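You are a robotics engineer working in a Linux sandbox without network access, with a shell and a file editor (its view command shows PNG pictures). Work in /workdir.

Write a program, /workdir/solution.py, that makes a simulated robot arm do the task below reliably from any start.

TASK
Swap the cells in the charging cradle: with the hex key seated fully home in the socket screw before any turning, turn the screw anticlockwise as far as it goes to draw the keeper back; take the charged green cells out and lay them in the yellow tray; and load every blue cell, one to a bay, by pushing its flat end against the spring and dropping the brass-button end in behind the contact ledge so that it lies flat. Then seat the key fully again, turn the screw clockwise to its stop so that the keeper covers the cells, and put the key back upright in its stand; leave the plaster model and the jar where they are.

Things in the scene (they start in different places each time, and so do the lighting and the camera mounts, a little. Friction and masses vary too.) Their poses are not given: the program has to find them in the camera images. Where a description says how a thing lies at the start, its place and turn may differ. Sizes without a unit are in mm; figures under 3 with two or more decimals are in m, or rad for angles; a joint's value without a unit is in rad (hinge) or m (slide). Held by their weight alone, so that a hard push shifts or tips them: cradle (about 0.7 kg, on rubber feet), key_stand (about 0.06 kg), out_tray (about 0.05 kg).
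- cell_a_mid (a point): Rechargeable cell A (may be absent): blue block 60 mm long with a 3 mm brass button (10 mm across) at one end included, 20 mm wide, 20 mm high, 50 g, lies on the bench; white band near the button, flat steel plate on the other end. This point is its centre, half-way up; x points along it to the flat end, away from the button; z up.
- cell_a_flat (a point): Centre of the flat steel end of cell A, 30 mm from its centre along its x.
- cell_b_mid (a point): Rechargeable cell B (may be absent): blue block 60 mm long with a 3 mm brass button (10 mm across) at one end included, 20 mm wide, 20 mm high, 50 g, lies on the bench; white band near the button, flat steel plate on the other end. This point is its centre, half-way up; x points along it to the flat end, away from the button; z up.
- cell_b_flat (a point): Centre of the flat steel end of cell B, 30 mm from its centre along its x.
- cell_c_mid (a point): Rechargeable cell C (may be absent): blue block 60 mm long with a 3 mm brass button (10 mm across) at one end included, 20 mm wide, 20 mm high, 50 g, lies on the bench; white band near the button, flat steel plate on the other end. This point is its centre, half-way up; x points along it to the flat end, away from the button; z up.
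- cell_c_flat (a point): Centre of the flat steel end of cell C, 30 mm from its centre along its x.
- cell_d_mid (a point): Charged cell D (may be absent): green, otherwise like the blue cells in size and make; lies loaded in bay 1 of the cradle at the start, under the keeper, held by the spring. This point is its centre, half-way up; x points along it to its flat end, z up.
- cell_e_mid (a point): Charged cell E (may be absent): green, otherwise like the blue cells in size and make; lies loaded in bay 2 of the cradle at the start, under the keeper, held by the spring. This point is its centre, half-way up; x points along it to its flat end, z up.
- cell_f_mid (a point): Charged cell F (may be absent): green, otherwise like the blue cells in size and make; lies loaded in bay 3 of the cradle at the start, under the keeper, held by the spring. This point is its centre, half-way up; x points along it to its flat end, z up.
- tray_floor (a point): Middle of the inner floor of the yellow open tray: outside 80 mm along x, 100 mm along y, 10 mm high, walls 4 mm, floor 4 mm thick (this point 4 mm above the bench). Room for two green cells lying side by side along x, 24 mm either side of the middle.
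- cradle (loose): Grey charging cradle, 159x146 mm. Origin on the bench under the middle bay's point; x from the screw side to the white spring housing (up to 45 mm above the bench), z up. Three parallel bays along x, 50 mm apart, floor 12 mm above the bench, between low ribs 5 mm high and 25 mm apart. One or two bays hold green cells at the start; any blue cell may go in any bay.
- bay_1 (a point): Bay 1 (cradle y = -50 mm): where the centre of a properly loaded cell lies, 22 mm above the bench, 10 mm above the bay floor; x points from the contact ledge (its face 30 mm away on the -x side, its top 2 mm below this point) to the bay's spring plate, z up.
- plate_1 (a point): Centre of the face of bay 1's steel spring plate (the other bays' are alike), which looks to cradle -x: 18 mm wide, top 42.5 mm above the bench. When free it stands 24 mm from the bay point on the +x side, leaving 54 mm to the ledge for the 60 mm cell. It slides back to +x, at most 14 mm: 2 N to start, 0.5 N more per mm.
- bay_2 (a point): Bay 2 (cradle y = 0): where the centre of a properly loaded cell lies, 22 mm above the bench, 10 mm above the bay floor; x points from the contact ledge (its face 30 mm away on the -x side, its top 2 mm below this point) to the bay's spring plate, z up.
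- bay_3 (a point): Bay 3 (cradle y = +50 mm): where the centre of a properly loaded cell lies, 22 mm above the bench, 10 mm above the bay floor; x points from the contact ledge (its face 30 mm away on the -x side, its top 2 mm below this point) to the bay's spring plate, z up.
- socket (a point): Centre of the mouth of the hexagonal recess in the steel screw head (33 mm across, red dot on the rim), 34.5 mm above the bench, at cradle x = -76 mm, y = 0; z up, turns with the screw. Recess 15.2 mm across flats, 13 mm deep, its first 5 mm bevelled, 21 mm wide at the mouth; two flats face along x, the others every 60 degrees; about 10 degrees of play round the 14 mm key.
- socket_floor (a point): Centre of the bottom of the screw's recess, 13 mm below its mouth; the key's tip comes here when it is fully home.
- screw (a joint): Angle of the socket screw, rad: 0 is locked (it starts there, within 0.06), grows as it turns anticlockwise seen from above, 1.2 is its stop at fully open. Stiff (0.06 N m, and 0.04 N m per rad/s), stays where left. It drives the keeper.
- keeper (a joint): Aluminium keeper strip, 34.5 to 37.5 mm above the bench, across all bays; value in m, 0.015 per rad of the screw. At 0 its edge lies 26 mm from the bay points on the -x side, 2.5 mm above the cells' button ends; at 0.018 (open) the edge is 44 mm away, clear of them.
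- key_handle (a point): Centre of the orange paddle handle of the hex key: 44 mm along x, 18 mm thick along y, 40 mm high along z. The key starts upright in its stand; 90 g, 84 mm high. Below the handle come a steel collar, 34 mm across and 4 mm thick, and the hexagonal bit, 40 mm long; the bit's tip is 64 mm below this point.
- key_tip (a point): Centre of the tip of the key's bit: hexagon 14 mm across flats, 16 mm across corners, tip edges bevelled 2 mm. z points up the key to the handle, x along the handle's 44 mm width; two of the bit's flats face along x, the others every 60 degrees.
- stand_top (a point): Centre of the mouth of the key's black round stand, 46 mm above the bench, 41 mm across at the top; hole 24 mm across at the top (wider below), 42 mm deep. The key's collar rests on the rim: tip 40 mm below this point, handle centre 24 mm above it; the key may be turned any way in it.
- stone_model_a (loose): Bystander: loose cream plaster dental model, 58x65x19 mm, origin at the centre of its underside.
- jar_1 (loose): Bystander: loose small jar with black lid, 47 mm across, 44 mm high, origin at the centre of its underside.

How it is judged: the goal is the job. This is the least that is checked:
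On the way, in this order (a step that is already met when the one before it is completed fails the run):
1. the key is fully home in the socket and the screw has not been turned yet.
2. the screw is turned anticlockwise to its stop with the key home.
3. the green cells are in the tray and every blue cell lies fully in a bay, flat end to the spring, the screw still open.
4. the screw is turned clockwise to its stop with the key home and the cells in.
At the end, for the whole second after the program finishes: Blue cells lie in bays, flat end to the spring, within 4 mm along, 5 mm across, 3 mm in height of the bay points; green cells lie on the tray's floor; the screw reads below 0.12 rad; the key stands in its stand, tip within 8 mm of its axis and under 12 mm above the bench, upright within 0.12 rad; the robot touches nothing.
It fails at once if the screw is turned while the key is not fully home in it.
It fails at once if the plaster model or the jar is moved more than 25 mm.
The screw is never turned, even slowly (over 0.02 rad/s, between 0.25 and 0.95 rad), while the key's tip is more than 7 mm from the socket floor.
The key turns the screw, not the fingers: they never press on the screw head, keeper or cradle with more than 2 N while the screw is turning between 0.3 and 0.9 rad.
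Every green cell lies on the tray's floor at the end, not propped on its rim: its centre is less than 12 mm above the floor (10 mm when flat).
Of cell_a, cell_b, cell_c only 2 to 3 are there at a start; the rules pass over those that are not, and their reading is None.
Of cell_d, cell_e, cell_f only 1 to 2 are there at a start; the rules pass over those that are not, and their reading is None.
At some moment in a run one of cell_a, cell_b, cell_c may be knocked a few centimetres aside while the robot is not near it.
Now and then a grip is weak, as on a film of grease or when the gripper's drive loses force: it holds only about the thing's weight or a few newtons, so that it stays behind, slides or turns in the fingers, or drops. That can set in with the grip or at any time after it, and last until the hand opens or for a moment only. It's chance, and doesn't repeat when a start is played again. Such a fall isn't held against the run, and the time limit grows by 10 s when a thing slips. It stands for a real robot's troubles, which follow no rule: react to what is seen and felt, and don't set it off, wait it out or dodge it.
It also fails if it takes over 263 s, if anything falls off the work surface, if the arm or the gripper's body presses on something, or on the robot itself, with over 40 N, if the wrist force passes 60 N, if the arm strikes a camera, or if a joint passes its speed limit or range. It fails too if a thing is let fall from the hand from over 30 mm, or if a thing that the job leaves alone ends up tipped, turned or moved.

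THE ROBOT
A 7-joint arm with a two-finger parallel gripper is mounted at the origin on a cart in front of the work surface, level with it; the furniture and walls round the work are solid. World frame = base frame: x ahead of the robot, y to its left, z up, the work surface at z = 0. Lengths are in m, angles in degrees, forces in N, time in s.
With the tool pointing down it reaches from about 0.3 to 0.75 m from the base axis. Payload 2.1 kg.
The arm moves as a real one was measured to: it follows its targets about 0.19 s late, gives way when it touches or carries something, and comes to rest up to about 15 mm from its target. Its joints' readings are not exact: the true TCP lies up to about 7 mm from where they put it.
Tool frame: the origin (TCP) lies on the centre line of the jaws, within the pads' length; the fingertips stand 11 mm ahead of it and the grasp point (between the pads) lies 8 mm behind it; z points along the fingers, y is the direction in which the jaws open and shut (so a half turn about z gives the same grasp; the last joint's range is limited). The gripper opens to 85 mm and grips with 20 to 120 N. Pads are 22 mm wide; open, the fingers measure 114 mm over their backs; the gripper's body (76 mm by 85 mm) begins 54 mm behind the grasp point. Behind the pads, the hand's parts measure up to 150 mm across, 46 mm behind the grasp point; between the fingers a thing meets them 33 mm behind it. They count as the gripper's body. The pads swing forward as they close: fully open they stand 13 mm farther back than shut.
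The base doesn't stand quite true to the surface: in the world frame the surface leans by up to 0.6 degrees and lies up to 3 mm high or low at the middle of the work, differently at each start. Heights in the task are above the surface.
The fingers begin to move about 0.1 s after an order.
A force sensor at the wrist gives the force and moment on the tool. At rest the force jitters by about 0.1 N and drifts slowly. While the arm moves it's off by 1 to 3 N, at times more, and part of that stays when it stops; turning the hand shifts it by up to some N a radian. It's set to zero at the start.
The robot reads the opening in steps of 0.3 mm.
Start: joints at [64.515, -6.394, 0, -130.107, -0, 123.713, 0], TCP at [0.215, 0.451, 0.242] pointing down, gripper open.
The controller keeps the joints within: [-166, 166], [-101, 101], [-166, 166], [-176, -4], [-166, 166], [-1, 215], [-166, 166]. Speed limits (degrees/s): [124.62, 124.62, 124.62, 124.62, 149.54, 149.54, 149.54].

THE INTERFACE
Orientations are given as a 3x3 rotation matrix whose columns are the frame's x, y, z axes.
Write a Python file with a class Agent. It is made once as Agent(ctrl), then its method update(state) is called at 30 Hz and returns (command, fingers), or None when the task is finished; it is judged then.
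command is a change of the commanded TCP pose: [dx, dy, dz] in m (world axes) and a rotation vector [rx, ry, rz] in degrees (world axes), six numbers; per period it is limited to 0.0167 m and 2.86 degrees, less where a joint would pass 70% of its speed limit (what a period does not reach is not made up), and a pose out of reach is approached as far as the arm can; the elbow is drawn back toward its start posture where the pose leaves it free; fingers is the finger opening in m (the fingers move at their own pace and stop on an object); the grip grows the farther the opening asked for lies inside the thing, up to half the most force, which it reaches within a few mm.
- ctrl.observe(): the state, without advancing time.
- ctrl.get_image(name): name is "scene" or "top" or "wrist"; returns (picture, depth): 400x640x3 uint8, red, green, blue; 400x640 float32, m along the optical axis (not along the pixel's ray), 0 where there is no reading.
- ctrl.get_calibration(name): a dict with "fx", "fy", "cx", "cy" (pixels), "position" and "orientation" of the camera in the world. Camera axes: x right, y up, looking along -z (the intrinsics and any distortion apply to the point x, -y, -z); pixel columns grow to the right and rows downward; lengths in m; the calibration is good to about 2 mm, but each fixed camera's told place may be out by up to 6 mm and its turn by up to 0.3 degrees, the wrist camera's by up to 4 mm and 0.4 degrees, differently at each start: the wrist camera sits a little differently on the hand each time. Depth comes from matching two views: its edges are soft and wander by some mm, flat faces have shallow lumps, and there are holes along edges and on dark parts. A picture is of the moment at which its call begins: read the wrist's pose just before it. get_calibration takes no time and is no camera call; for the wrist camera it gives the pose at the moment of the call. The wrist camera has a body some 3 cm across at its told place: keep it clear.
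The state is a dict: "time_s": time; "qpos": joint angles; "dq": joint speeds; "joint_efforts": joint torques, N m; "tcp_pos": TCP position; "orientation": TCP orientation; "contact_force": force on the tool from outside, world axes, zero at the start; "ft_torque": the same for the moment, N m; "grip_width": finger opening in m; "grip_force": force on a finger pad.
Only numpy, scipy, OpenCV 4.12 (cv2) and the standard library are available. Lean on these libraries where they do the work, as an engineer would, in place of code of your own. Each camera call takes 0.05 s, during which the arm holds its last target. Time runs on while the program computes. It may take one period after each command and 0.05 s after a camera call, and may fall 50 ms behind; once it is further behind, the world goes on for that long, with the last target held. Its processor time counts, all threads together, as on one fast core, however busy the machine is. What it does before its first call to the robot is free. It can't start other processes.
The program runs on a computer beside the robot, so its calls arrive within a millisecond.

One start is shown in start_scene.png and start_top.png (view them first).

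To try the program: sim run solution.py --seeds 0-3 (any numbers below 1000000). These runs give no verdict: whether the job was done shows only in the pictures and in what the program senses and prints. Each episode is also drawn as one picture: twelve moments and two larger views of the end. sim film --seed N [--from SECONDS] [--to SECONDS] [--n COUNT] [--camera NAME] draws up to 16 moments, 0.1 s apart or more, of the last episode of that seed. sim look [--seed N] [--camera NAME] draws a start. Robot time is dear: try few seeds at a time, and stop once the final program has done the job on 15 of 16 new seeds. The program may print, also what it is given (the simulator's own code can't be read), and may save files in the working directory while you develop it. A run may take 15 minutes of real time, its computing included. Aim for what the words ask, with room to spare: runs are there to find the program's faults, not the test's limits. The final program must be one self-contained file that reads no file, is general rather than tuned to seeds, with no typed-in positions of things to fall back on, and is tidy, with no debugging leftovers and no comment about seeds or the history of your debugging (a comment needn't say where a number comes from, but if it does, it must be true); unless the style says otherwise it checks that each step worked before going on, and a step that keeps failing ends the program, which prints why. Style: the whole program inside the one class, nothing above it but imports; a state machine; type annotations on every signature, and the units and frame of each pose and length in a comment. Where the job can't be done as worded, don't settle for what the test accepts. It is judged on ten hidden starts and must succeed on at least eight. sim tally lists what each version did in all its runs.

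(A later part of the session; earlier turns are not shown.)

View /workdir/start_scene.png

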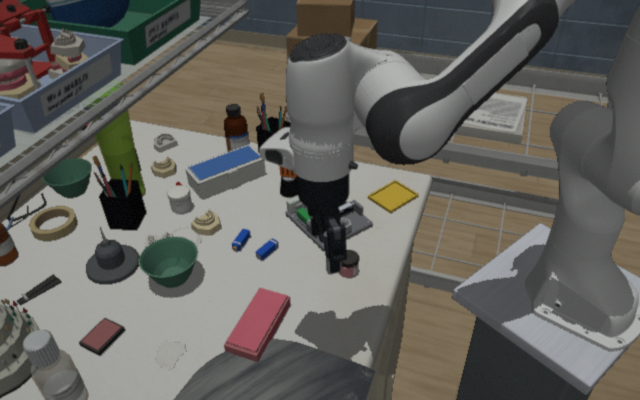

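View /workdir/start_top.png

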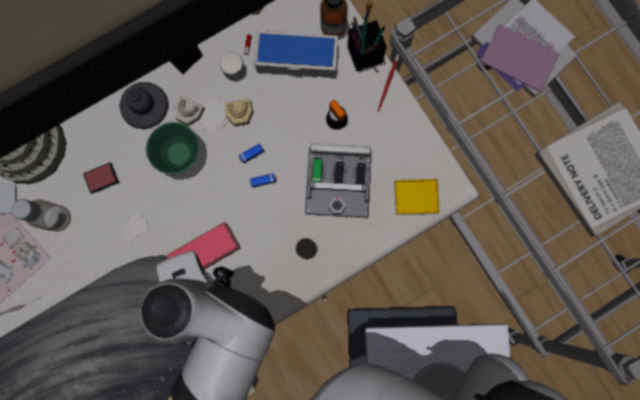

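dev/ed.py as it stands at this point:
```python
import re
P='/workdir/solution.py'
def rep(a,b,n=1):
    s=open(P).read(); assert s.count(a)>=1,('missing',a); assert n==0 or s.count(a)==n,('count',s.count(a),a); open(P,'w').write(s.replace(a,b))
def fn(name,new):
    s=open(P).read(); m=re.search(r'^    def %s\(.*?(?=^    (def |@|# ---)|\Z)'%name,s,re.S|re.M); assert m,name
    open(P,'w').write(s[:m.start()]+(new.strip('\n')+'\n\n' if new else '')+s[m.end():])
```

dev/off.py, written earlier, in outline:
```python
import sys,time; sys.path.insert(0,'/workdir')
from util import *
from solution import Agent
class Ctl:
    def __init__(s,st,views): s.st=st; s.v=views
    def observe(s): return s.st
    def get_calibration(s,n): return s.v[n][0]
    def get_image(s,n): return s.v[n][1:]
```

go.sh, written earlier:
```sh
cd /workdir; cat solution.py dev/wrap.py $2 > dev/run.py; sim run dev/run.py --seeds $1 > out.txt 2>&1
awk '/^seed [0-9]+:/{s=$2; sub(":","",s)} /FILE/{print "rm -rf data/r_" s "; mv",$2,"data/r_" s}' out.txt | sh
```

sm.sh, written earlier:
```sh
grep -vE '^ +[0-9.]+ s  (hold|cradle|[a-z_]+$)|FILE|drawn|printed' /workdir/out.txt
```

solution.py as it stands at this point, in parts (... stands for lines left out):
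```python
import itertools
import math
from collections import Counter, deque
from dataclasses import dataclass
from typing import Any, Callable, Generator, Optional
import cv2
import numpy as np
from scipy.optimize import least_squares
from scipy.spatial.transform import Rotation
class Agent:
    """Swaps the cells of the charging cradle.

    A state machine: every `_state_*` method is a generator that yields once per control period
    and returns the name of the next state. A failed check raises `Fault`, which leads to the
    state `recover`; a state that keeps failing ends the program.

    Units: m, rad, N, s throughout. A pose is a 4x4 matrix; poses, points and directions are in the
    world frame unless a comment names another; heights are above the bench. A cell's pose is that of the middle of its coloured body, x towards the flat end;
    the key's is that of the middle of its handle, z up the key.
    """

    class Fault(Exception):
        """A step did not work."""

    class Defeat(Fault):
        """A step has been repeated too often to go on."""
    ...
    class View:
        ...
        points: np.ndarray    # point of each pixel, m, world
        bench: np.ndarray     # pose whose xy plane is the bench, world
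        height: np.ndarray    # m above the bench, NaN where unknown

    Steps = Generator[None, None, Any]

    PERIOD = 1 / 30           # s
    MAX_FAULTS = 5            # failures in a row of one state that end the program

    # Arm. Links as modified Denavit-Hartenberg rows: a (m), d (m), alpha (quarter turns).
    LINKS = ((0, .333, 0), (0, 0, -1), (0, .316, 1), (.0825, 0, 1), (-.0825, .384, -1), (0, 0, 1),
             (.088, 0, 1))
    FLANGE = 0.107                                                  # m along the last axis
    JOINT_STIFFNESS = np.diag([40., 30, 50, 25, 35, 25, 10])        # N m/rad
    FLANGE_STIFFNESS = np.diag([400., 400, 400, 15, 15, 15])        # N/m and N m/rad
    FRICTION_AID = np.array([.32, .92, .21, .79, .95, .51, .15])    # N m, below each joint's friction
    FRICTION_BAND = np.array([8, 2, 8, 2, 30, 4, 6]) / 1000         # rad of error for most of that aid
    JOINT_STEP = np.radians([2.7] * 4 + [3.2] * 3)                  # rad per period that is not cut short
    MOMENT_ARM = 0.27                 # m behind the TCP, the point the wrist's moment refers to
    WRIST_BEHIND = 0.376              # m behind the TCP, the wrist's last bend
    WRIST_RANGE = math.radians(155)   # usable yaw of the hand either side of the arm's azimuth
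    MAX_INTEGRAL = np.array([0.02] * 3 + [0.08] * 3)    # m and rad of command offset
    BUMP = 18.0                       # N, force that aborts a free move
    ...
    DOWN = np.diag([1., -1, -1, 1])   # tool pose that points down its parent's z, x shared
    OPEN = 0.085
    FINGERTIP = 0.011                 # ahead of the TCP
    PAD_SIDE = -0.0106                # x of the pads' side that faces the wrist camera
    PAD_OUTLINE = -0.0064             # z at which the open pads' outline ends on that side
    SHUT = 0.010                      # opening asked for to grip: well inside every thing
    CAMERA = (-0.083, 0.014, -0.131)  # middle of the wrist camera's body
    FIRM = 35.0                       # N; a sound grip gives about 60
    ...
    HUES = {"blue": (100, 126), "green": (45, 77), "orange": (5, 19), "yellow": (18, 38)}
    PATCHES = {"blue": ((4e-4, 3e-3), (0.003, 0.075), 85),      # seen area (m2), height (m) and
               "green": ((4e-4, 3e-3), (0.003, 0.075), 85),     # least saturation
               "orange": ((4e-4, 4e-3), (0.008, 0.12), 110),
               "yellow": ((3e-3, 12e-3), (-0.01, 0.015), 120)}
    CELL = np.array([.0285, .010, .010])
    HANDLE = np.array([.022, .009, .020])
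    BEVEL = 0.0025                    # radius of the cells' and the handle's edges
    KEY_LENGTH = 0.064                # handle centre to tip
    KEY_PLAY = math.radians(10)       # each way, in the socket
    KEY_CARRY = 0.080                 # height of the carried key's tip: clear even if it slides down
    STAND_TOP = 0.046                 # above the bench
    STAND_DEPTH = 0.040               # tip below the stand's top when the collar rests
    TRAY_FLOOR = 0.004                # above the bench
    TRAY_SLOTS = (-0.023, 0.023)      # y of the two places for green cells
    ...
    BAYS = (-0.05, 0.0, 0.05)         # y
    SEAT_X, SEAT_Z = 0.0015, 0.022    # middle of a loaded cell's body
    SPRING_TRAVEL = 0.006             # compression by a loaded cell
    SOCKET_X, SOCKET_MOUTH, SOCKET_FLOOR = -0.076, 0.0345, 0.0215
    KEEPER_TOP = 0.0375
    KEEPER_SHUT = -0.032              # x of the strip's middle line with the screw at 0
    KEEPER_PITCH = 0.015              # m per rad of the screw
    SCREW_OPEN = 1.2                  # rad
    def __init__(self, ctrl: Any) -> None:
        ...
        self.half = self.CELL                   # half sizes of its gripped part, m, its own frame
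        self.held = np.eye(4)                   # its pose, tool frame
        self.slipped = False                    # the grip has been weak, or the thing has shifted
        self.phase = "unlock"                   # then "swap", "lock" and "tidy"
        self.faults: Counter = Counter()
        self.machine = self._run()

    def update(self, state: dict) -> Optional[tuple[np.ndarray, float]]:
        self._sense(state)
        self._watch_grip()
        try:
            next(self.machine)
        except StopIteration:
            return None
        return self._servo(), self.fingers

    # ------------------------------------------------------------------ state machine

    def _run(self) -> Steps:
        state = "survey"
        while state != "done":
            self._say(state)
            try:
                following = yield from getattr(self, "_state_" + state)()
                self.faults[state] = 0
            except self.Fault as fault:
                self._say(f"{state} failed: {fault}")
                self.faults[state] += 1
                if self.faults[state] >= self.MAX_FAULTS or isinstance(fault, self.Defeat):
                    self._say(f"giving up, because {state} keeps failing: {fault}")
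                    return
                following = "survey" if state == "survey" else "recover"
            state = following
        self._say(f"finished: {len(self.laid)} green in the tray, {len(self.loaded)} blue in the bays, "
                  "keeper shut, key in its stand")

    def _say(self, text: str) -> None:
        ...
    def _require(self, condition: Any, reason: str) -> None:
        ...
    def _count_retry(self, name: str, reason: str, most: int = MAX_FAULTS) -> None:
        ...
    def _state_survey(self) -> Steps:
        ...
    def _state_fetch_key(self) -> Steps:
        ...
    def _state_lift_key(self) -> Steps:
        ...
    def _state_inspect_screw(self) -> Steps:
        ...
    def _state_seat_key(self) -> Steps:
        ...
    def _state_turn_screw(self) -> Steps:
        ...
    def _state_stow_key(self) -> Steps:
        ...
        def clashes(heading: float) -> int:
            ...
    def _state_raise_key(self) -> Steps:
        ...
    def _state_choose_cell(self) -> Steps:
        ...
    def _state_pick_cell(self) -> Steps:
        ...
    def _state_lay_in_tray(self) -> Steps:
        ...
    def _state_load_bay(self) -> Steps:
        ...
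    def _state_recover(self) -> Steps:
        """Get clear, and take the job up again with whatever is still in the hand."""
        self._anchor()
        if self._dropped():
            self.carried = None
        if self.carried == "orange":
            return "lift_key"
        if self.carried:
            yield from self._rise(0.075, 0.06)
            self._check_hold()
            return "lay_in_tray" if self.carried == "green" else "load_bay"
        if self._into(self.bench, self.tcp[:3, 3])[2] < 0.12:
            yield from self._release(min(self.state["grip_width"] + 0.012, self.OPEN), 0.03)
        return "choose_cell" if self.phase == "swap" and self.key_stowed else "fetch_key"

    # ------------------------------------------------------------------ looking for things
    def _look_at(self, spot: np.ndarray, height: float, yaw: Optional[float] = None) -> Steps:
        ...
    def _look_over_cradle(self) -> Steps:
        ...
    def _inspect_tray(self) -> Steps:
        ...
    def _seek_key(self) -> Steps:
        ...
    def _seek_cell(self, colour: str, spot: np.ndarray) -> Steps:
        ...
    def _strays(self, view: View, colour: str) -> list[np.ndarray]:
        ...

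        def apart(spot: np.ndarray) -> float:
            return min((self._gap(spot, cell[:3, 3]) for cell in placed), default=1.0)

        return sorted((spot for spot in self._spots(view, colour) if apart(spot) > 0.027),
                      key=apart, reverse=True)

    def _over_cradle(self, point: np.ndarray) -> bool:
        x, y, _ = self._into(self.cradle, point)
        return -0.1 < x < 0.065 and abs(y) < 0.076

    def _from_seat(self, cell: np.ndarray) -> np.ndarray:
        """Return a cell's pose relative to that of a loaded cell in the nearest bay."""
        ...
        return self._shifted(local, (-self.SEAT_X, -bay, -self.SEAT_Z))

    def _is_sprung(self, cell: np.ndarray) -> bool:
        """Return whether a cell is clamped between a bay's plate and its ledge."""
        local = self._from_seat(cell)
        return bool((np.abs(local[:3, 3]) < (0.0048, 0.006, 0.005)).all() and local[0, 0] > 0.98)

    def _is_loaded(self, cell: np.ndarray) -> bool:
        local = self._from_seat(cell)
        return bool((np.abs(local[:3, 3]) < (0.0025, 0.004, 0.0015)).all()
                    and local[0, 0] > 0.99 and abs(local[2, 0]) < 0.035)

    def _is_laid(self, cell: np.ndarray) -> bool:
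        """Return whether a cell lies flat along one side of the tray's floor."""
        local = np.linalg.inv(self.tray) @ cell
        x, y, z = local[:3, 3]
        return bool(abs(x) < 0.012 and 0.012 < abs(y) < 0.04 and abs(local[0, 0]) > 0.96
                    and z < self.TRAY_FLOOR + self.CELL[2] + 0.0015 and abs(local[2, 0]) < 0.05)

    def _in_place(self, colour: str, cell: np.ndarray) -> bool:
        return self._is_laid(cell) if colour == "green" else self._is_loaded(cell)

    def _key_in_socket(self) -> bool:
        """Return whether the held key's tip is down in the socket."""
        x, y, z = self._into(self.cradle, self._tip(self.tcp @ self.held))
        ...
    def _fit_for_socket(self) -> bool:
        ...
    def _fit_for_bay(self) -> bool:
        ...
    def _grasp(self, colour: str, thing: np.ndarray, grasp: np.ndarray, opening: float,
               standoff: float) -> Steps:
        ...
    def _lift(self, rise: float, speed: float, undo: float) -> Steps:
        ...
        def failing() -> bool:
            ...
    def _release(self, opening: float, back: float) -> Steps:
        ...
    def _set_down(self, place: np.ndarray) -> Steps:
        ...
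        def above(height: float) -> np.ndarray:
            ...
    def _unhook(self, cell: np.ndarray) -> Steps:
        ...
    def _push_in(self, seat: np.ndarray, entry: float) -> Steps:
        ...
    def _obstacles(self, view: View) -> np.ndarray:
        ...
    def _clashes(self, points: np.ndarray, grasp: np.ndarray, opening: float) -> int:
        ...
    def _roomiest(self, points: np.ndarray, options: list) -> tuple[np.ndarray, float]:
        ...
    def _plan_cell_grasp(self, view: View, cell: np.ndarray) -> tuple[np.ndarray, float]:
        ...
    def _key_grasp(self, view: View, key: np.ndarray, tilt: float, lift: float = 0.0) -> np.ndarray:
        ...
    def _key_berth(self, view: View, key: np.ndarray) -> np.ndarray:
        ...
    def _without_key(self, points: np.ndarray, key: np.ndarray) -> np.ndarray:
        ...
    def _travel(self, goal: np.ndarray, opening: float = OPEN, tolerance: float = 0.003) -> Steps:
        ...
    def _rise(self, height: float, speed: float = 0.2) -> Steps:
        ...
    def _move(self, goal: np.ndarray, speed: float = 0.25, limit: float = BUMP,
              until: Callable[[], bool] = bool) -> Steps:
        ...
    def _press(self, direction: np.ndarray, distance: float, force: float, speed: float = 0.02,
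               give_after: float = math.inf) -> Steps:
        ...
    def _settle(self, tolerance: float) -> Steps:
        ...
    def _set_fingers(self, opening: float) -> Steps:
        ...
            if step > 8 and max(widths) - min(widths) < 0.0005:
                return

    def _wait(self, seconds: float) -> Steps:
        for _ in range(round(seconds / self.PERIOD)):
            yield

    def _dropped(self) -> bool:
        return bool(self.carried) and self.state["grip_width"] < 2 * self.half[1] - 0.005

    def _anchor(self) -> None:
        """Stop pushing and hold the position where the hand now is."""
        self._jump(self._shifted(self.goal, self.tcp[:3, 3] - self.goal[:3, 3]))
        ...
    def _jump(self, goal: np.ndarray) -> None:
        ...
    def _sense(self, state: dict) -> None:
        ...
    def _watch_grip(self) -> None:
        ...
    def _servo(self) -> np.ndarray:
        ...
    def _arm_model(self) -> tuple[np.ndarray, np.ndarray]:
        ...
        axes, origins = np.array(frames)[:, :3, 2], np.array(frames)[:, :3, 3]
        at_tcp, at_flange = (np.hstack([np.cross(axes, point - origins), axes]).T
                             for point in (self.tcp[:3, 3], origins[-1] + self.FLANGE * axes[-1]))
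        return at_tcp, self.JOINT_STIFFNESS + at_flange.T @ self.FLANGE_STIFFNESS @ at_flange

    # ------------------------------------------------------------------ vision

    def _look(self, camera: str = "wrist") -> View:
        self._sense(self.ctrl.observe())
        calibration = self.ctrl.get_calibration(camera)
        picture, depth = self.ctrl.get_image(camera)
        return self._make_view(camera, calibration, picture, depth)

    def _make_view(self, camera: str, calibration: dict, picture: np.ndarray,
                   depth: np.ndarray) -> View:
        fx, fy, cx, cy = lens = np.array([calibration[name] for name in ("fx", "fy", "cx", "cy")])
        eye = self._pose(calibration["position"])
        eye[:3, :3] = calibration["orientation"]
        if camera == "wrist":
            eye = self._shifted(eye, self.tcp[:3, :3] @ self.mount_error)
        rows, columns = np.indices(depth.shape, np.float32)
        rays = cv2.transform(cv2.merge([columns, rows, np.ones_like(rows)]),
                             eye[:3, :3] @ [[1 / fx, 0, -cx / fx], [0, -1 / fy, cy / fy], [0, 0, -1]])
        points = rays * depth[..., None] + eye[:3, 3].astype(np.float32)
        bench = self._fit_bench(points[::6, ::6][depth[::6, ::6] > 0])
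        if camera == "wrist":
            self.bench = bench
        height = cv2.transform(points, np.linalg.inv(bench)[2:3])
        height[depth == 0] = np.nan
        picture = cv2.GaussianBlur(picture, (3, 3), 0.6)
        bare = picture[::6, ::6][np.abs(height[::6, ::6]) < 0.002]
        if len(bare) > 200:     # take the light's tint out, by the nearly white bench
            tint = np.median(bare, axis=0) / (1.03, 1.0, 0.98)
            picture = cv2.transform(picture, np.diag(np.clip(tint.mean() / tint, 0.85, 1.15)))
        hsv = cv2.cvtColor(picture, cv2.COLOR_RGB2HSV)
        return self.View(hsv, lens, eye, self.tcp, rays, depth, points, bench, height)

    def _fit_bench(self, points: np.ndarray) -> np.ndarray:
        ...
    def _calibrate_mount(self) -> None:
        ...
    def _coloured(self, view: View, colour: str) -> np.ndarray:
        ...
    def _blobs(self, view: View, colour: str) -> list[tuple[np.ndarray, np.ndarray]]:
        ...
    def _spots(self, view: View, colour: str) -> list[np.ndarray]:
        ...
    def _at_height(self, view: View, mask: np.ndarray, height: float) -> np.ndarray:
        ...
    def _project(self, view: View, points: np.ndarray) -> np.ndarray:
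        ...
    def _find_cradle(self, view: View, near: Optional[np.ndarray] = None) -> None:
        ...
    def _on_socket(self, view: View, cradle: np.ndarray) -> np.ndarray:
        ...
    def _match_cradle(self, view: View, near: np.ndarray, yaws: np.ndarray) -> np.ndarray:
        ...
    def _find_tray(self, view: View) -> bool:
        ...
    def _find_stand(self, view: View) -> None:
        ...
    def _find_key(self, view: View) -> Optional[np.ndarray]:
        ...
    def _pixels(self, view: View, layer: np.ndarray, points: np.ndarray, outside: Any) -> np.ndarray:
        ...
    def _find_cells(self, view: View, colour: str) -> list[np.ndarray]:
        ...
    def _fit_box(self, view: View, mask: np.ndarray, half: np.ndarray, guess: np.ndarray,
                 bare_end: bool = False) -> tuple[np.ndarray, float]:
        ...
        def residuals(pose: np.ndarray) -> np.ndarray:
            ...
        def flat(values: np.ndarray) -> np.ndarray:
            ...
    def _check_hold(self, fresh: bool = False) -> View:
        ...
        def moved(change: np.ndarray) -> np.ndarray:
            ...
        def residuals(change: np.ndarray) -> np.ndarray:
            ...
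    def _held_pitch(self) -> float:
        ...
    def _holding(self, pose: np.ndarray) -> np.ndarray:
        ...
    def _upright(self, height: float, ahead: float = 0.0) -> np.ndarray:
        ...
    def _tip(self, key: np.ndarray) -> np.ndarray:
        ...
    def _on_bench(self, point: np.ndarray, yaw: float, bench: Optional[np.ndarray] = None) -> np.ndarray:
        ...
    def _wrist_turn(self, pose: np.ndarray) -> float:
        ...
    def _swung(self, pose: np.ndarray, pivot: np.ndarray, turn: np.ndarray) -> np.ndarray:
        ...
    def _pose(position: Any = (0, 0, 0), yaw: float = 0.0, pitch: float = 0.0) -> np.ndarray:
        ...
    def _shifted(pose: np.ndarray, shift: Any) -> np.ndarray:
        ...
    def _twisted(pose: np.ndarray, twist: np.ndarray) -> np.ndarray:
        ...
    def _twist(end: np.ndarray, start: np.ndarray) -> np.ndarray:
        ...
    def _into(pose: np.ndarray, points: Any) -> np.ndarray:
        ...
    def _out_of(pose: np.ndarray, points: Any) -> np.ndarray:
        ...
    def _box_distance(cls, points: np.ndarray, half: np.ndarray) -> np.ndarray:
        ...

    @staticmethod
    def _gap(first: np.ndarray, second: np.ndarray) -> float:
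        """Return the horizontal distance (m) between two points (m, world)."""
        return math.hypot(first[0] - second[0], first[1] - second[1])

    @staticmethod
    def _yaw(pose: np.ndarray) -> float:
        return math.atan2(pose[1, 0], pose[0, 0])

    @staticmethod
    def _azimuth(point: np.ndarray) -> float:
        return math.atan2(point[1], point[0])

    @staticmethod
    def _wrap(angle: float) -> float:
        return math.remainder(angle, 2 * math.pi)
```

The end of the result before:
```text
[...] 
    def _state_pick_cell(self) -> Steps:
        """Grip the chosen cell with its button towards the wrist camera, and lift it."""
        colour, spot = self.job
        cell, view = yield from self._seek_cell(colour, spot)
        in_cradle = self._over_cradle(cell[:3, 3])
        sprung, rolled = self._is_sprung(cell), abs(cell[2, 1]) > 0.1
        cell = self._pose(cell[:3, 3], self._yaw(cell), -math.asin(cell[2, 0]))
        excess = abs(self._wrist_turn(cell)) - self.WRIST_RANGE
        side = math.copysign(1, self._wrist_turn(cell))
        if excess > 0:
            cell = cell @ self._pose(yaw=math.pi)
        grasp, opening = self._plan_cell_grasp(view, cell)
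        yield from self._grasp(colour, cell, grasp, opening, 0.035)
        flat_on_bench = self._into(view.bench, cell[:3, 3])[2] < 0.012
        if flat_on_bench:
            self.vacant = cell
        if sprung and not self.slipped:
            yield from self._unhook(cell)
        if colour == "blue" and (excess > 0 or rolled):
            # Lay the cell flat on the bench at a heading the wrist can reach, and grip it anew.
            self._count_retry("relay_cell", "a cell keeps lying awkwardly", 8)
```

```bash
cd /workdir/dev && cat > e18.py <<'E'
from ed import *
rep('''heights are above the bench. A cell's pose is that of the middle of its coloured body, x towards the flat end;
    the key's is that of the middle of its handle, z up the key.''','''heights are above the bench. A cell's pose is that
    of the middle of its coloured body, x towards the flat end; the key's is that of the middle of
    its handle, z up the key.''')
rep('MAX_FAULTS = 5 ','MAX_FAULTS = 6 ')
def doc(sig,text): rep(sig+'\n',sig+'\n        """'+text+'"""\n')
doc('def update(self, state: dict) -> Optional[tuple[np.ndarray, float]]:','Return the TCP step (m and degrees, world) and the opening (m), or None at the end.')
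doc('def _run(self) -> Steps:','Run the states one after another.')
doc('def _over_cradle(self, point: np.ndarray) -> bool:',"Return whether a point (m, world) lies within the cradle's outline.")
doc('def _is_loaded(self, cell: np.ndarray) -> bool:','Return whether a cell lies flat in a bay, its flat end to the spring.')
doc('def _in_place(self, colour: str, cell: np.ndarray) -> bool:','Return whether a cell lies where its colour belongs.')
doc('def _dropped(self) -> bool:','Return whether the fingers have closed past the thing they held.')
doc('def _look(self, camera: str = "wrist") -> View:','Take a picture now.')
rep('''                   depth: np.ndarray) -> View:
''','''                   depth: np.ndarray) -> View:
        """Work out the geometry and the colours of a picture and its depth (m)."""
''')
doc('def _yaw(pose: np.ndarray) -> float:',"Return the heading (rad) of a pose's x axis in its parent frame.")
doc('def _azimuth(point: np.ndarray) -> float:',"Return the heading (rad) of a point from its frame's origin.")
doc('def _wrap(angle: float) -> float:','Return an angle (rad) brought within half a turn of zero.')
E
python3 e18.py; cd ..; awk 'length>110' solution.py; cat > dev/fin.sh <<'E'
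cd /workdir; sim run solution.py --seeds $1 > fin_$1.txt 2>&1; grep -vE '^ +[0-9.]+ s  [a-z_]+$|printed' fin_$1.txt
E
sh dev/fin.sh 100-103
```

```text
seed 100: ran (156.27 s, 1.07 s of it while the program computed)
  peaks (forces smoothed over 0.04 s; joint_speed as a share of its limit): {'wrist_N': 9.24, 'joint_speed': 0.45}
      10.4 s  lift_key failed: the grip is weak
      29.6 s  the screw stands at 1.19 rad
     111.9 s  pick_cell failed: the grip is weak
     146.9 s  the screw stands at 0.01 rad
     154.9 s  finished: 2 green in the tray, 3 blue in the bays, keeper shut, key in its stand
seed 101: ran (105.51 s, 0.24 s of it while the program computed)
  peaks (forces smoothed over 0.04 s; joint_speed as a share of its limit): {'wrist_N': 17.8, 'joint_speed': 0.54}
      22.7 s  the screw stands at 1.19 rad
      40.2 s  the held thing has moved in the fingers
      96.2 s  the screw stands at 0.02 rad
     104.2 s  finished: 1 green in the tray, 2 blue in the bays, keeper shut, key in its stand
seed 102: ran (118.44 s, 0.26 s of it while the program computed)
  peaks (forces smoothed over 0.04 s; joint_speed as a share of its limit): {'wrist_N': 10.64, 'joint_speed': 0.46}
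      11.1 s  lift_key failed: the grip is weak
      30.8 s  the screw stands at 1.18 rad
     109.0 s  the screw stands at 0.02 rad
     117.0 s  finished: 1 green in the tray, 2 blue in the bays, keeper shut, key in its stand
seed 103: ran (135.96 s, 0.46 s of it while the program computed)
  peaks (forces smoothed over 0.04 s; joint_speed as a share of its limit): {'wrist_N': 8.2, 'joint_speed': 0.49}
      10.8 s  lift_key failed: the grip is weak
      18.4 s  lift_key failed: the grip is weak
      38.6 s  the screw stands at 1.19 rad
     127.3 s  the screw stands at 0.01 rad
     134.6 s  finished: 2 green in the tray, 2 blue in the bays, keeper shut, key in its stand
seed 100 drawn, picture: /workdir/pics/film_52_100.png
seed 101 drawn, picture: /workdir/pics/film_52_101.png
seed 102 drawn, picture: /workdir/pics/film_52_102.png
seed 103 drawn, picture: /workdir/pics/film_52_103.png
4 run
```

View /workdir/pics/film_52_101.png

```bash
cd /workdir; sh dev/fin.sh 104-107; sim tally | tail -4
```

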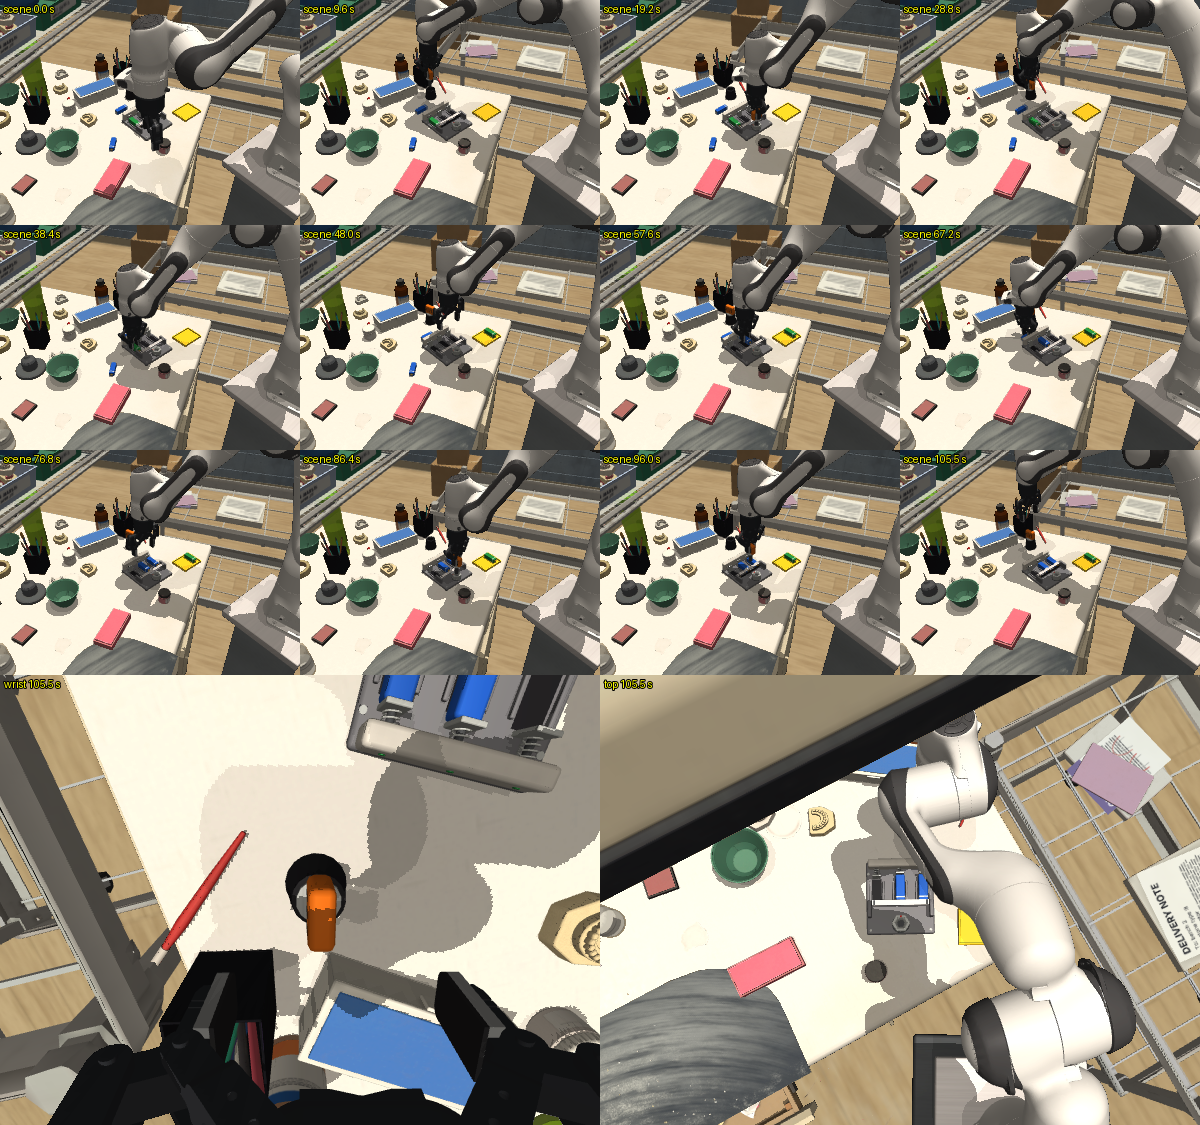

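```text
seed 104: ran (85.56 s, 0.57 s of it while the program computed)
  peaks (forces smoothed over 0.04 s; joint_speed as a share of its limit): {'wrist_N': 7.34, 'joint_speed': 0.48}
      22.4 s  the screw stands at 1.20 rad
      59.0 s  lay_in_tray failed: the cell does not lie on the tray's floor
      63.6 s  pick_cell failed: no green cell at the expected place
      67.3 s  pick_cell failed: no green cell at the expected place
      72.1 s  pick_cell failed: no green cell at the expected place
      75.7 s  pick_cell failed: no green cell at the expected place
      80.6 s  pick_cell failed: no green cell at the expected place
      84.2 s  pick_cell failed: no green cell at the expected place
      84.2 s  giving up, because pick_cell keeps failing: no green cell at the expected place
seed 105: ran (165.2 s, 0.67 s of it while the program computed)
  peaks (forces smoothed over 0.04 s; joint_speed as a share of its limit): {'wrist_N': 9.19, 'joint_speed': 0.51}
      11.5 s  lift_key failed: the grip is weak
      17.9 s  lift_key failed: the grip is weak
      36.3 s  the screw stands at 1.17 rad
     111.0 s  pick_cell failed: the grip is weak
     156.3 s  the screw stands at 0.03 rad
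     163.8 s  finished: 2 green in the tray, 2 blue in the bays, keeper shut, key in its stand
seed 106: ran (114.84 s, 0.21 s of it while the program computed)
  peaks (forces smoothed over 0.04 s; joint_speed as a share of its limit): {'wrist_N': 9.49, 'joint_speed': 0.51}
      22.1 s  the screw stands at 1.20 rad
     105.5 s  the screw stands at 0.02 rad
     113.5 s  finished: 1 green in the tray, 2 blue in the bays, keeper shut, key in its stand
seed 107: ran (130.11 s, 0.16 s of it while the program computed)
  peaks (forces smoothed over 0.04 s; joint_speed as a share of its limit): {'wrist_N': 12.04, 'joint_speed': 0.52}
      22.1 s  the screw stands at 1.20 rad
     121.4 s  the screw stands at 0.02 rad
     128.8 s  finished: 1 green in the tray, 3 blue in the bays, keeper shut, key in its stand
seed 104 drawn, picture: /workdir/pics/film_56_104.png
seed 105 drawn, picture: /workdir/pics/film_56_105.png
seed 106 drawn, picture: /workdir/pics/film_56_106.png
seed 107 drawn, picture: /workdir/pics/film_56_107.png
4 run
version 9, dev/run.py: 4 runs, on seeds 1,4-6; peak wrist force 12 N, highest fall 0 mm, largest shift of a thing to be left alone 0 mm
version 10, dev/run.py: 4 runs, on seeds 1-4; peak wrist force 21 N, highest fall 58 mm, largest shift of a thing to be left alone 0 mm
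version 11, dev/run.py: 4 runs, on seeds 7-10; peak wrist force 11 N, highest fall 0 mm, largest shift of a thing to be left alone 0 mm
version 12, solution.py as it stands: 8 runs, on seeds 100-107; peak wrist force 18 N, highest fall 0 mm, largest shift of a thing to be left alone 0 mm
```

View /workdir/pics/film_56_104.png

```bash
cd /workdir; awk '/^seed 104: /,/^seed 105: /' fin_104-107.txt; sim film --seed 104 --from 52 --to 64 --n 12 --camera wrist
```

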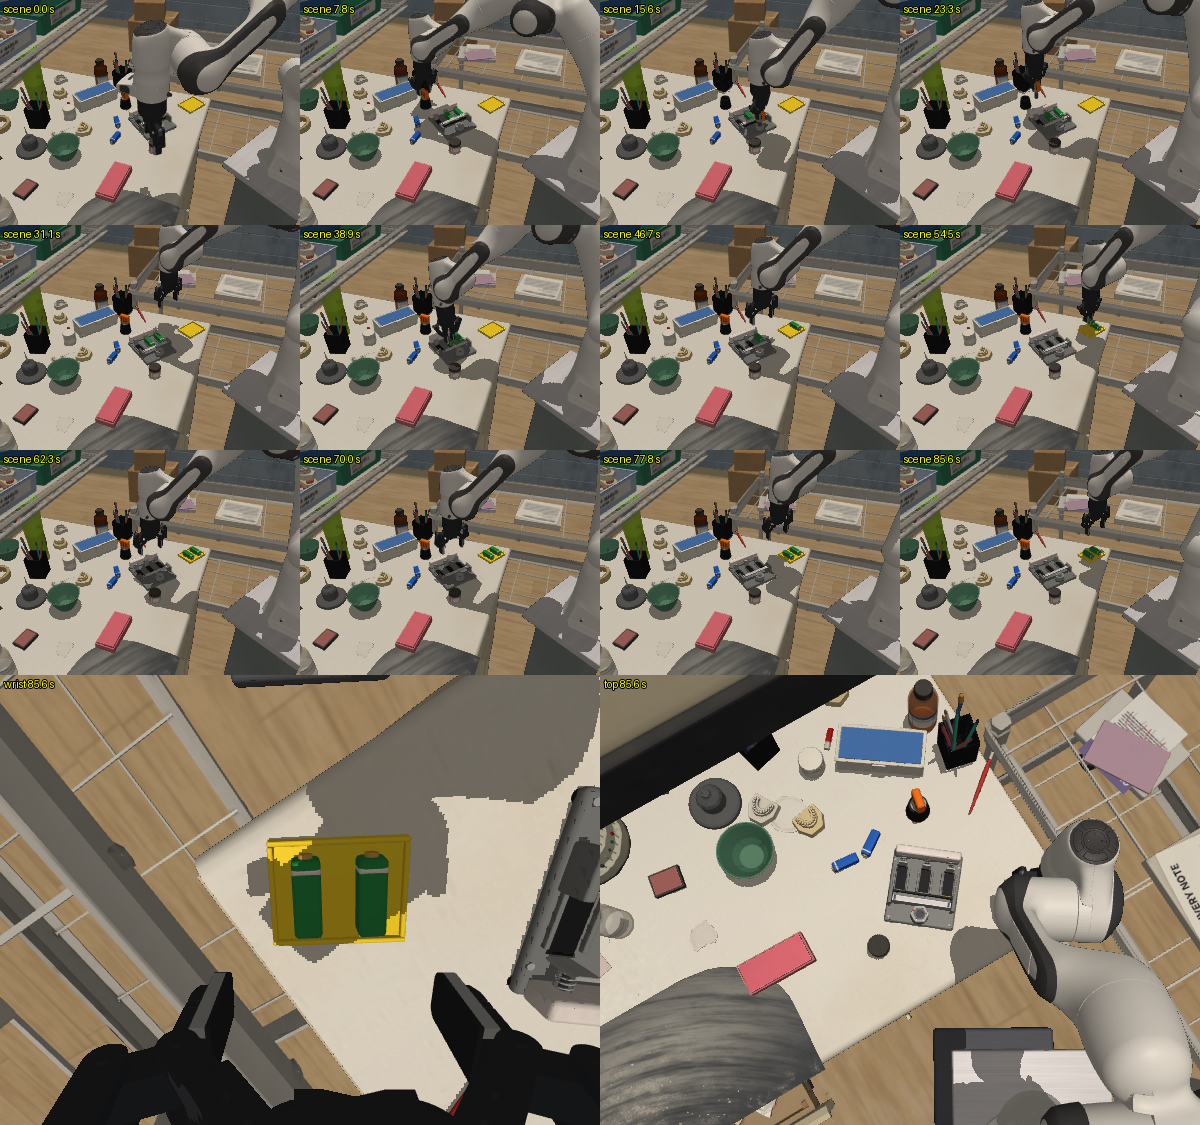

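```text
seed 104: ran (85.56 s, 0.57 s of it while the program computed)
  peaks (forces smoothed over 0.04 s; joint_speed as a share of its limit): {'wrist_N': 7.34, 'joint_speed': 0.48}
  printed:
       0.0 s  survey
       3.9 s  fetch_key
       8.6 s  lift_key
      10.1 s  inspect_screw
      11.9 s  seat_key
      14.7 s  turn_screw
      19.1 s  lift_key
      20.4 s  inspect_screw
      22.4 s  the screw stands at 1.20 rad
      22.4 s  stow_key
      29.8 s  choose_cell
      33.9 s  pick_cell
      39.4 s  lay_in_tray
      45.6 s  choose_cell
      47.3 s  pick_cell
      53.2 s  lay_in_tray
      59.0 s  lay_in_tray failed: the cell does not lie on the tray's floor
      59.0 s  recover
      60.2 s  choose_cell
      61.9 s  pick_cell
      63.6 s  pick_cell failed: no green cell at the expected place
      63.6 s  recover
      63.6 s  choose_cell
      65.4 s  pick_cell
      67.3 s  pick_cell failed: no green cell at the expected place
      67.3 s  recover
      68.6 s  choose_cell
      70.3 s  pick_cell
      72.1 s  pick_cell failed: no green cell at the expected place
      72.1 s  recover
      72.1 s  choose_cell
      73.9 s  pick_cell
      75.7 s  pick_cell failed: no green cell at the expected place
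      75.7 s  recover
      77.0 s  choose_cell
      78.8 s  pick_cell
      80.6 s  pick_cell failed: no green cell at the expected place
      80.6 s  recover
      80.6 s  choose_cell
      82.4 s  pick_cell
      84.2 s  pick_cell failed: no green cell at the expected place
      84.2 s  giving up, because pick_cell keeps failing: no green cell at the expected place
seed 105: ran (165.2 s, 0.67 s of it while the program computed)
picture: /workdir/pics/part_0_104.png
```

```bash
cd /workdir/dev && cat > e19.py <<'E'
from ed import *
rep('''        if self._into(self.bench, self.tcp[:3, 3])[2] < 0.12:
            yield from self._release(min(self.state["grip_width"] + 0.012, self.OPEN), 0.03)
        return''','''        if self._into(self.bench, self.tcp[:3, 3])[2] < 0.12:
            yield from self._release(min(self.state["grip_width"] + 0.012, self.OPEN), 0.03)
        if self.phase == "swap" and self.job[0] == "green":
            self.laid = None
        return''')
E
python3 e19.py; cd ..; sh dev/go.sh 104; sh dev/sm.sh; cd dev; cat > a17.py <<'E'
from off import *
import sys
for seed in sys.argv[1:]:
  S,P=load(seed)
  for cam,st,cal,im,dep,ex in [p for p in P if not p[5]['carried'] and p[0]=='wrist' and p[1]['time_s']>25]:
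    a=Agent(Ctl(st,{cam:(cal,im,dep)})); a.__dict__.update(ex)
    if a._gap(st['tcp_pos'],a.tray[:3,3])>.04: continue
    v=a._look(); ok=a._find_tray(v); print(seed,round(st['time_s'],1),ok,len(a._blobs(v,'green')),[(np.round(a._into(a.tray,c[:3,3])*1e3,1).tolist(),round(c[2,0],3),a._is_laid(c)) for c in a._find_cells(v,'green')], 'bench',np.round(v.bench[:3,2],4))
E
python3 a17.py 104 1 2 3 4 5 6 7 8 9 10
```

```text
seed 104: ran (94.77 s, 0.85 s of it while the program computed)
  peaks (forces smoothed over 0.04 s; joint_speed as a share of its limit): {'wrist_N': 7.31, 'joint_speed': 0.48}
      22.4 s  the screw stands at 1.20 rad
      59.2 s  lay_in_tray failed: the cell does not lie on the tray's floor
      64.8 s  pick_cell failed: no green cell at the expected place
      70.5 s  pick_cell failed: no green cell at the expected place
      76.2 s  pick_cell failed: no green cell at the expected place
      82.0 s  pick_cell failed: no green cell at the expected place
      87.7 s  pick_cell failed: no green cell at the expected place
      93.4 s  pick_cell failed: no green cell at the expected place
      93.4 s  giving up, because pick_cell keeps failing: no green cell at the expected place
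1 run
104 32.4 True 2 [([35.4, 168.8, 22.8], np.float64(0.007), False), ([43.0, 217.7, 22.0], np.float64(0.007), False)] bench [-0.0071 -0.0031  1.    ]
104 45.9 True 2 [([34.6, 169.1, 22.9], np.float64(0.007), False), ([0.4, -23.2, 14.3], np.float64(0.007), True)] bench [-0.007  -0.0025  1.    ]
104 59.2 True 1 [([0.6, 22.2, 14.3], np.float64(0.006), True)] bench [-0.0066 -0.0024  1.    ]
104 61.3 True 1 [([0.9, 22.2, 14.3], np.float64(0.007), True)] bench [-0.0071 -0.0025  1.    ]
104 64.8 True 0 [] bench [-0.0069 -0.0028  1.    ]
104 67.0 True 1 [([1.2, 22.5, 14.3], np.float64(0.007), True)] bench [-0.0069 -0.0024  1.    ]
104 70.5 True 0 [] bench [-0.0068 -0.0025  1.    ]
104 72.7 True 1 [([1.1, 22.3, 14.4], np.float64(0.007), True)] bench [-0.0072 -0.0023  1.    ]
104 76.2 True 0 [] bench [-0.0067 -0.0028  1.    ]
104 78.4 True 1 [([1.1, 22.5, 14.3], np.float64(0.007), True)] bench [-0.007  -0.0023  1.    ]
104 82.0 True 0 [] bench [-0.0071 -0.0031  1.    ]
104 84.2 True 1 [([0.7, 22.1, 14.3], np.float64(0.007), True)] bench [-0.0068 -0.0025  1.    ]
104 87.7 True 0 [] bench [-0.0068 -0.0025  1.    ]
104 89.9 True 1 [([0.7, 22.1, 14.3], np.float64(0.007), True)] bench [-0.0071 -0.0019  1.    ]
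104 93.4 True 0 [] bench [-0.0068 -0.0027  1.    ]
1 120.5 True 1 [] bench [-0.0074  0.0047  1.    ]
1 143.4 True 1 [([1.2, -23.3, 14.4], np.float64(0.007), True)] bench [-0.0073  0.0053  1.    ]
2 112.8 True 1 [([54.8, 169.9, 22.7], np.float64(0.014), False)] bench [-0.0152 -0.0057  0.9999]
2 133.4 True 1 [([0.8, -23.3, 14.4], np.float64(0.015), True)] bench [-0.0149 -0.0055  0.9999]
3 82.1 True 1 [([22.1, 139.7, 22.6], np.float64(0.025), False)] bench [-0.0254  0.0055  0.9997]
3 105.0 True 1 [([0.7, -23.9, 14.1], np.float64(0.024), True)] bench [-0.0254  0.0059  0.9997]
3 127.5 True 2 [([1.1, 22.1, 14.3], np.float64(0.025), True), ([0.8, -23.9, 14.2], np.float64(0.025), True)] bench [-0.0257  0.006   0.9997]
4 95.5 True 1 [([48.8, 204.4, 22.6], np.float64(0.011), False)] bench [-0.0098  0.007   0.9999]
4 115.6 True 1 [([1.0, -23.2, 14.5], np.float64(0.01), True)] bench [-0.0095  0.0075  0.9999]
5 32.2 True 1 [([57.4, 154.6, 22.9], np.float64(0.013), False)] bench [-0.0131 -0.005   0.9999]
5 45.3 True 1 [([1.0, -23.7, 14.4], np.float64(0.013), True)] bench [-0.0129 -0.0053  0.9999]
6 40.2 True 2 [([55.4, 166.7, 22.6], np.float64(0.008), False), ([63.0, 215.6, 22.1], np.float64(0.008), False)] bench [-0.0083  0.0042  1.    ]
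6 60.5 True 2 [([62.8, 215.7, 22.2], np.float64(0.008), False), ([0.9, -23.8, 14.3], np.float64(0.008), True)] bench [-0.0082  0.0044  1.    ]
6 73.6 True 2 [([2.0, 21.8, 14.4], np.float64(0.008), True), ([0.9, -23.6, 14.4], np.float64(0.008), True)] bench [-0.0081  0.0044  1.    ]
7 38.5 True 2 [([78.2, 200.8, 22.8], np.float64(0.022), False), ([72.8, 151.1, 23.0], np.float64(0.021), False)] bench [-0.0221 -0.0044  0.9997]
7 60.7 True 2 [([72.4, 151.0, 22.9], np.float64(0.021), False), ([1.5, -23.9, 14.4], np.float64(0.022), True)] bench [-0.0223 -0.0051  0.9997]
7 73.9 True 2 [([1.7, 22.2, 14.2], np.float64(0.022), True), ([1.8, -23.8, 14.3], np.float64(0.022), True)] bench [-0.0221 -0.0046  0.9997]
8 38.2 True 1 [([88.6, 207.7, 22.3], np.float64(0.011), False)] bench [-0.0109  0.0022  0.9999]
8 62.3 True 1 [([1.1, -23.9, 14.3], np.float64(0.011), True)] bench [-0.011   0.0025  0.9999]
9 40.0 True 1 [([75.7, 205.5, 22.8], np.float64(0.002), False)] bench [-0.0026  0.0067  1.    ]
9 62.5 True 1 [([1.4, -23.8, 14.5], np.float64(0.002), True)] bench [-0.0026  0.0071  1.    ]
10 52.9 True 1 [([36.5, 139.9, 22.9], np.float64(0.007), False)] bench [-0.0072  0.0035  1.    ]
10 78.6 True 1 [([1.4, -23.6, 14.4], np.float64(0.007), True)] bench [-0.0071  0.0039  1.    ]
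```

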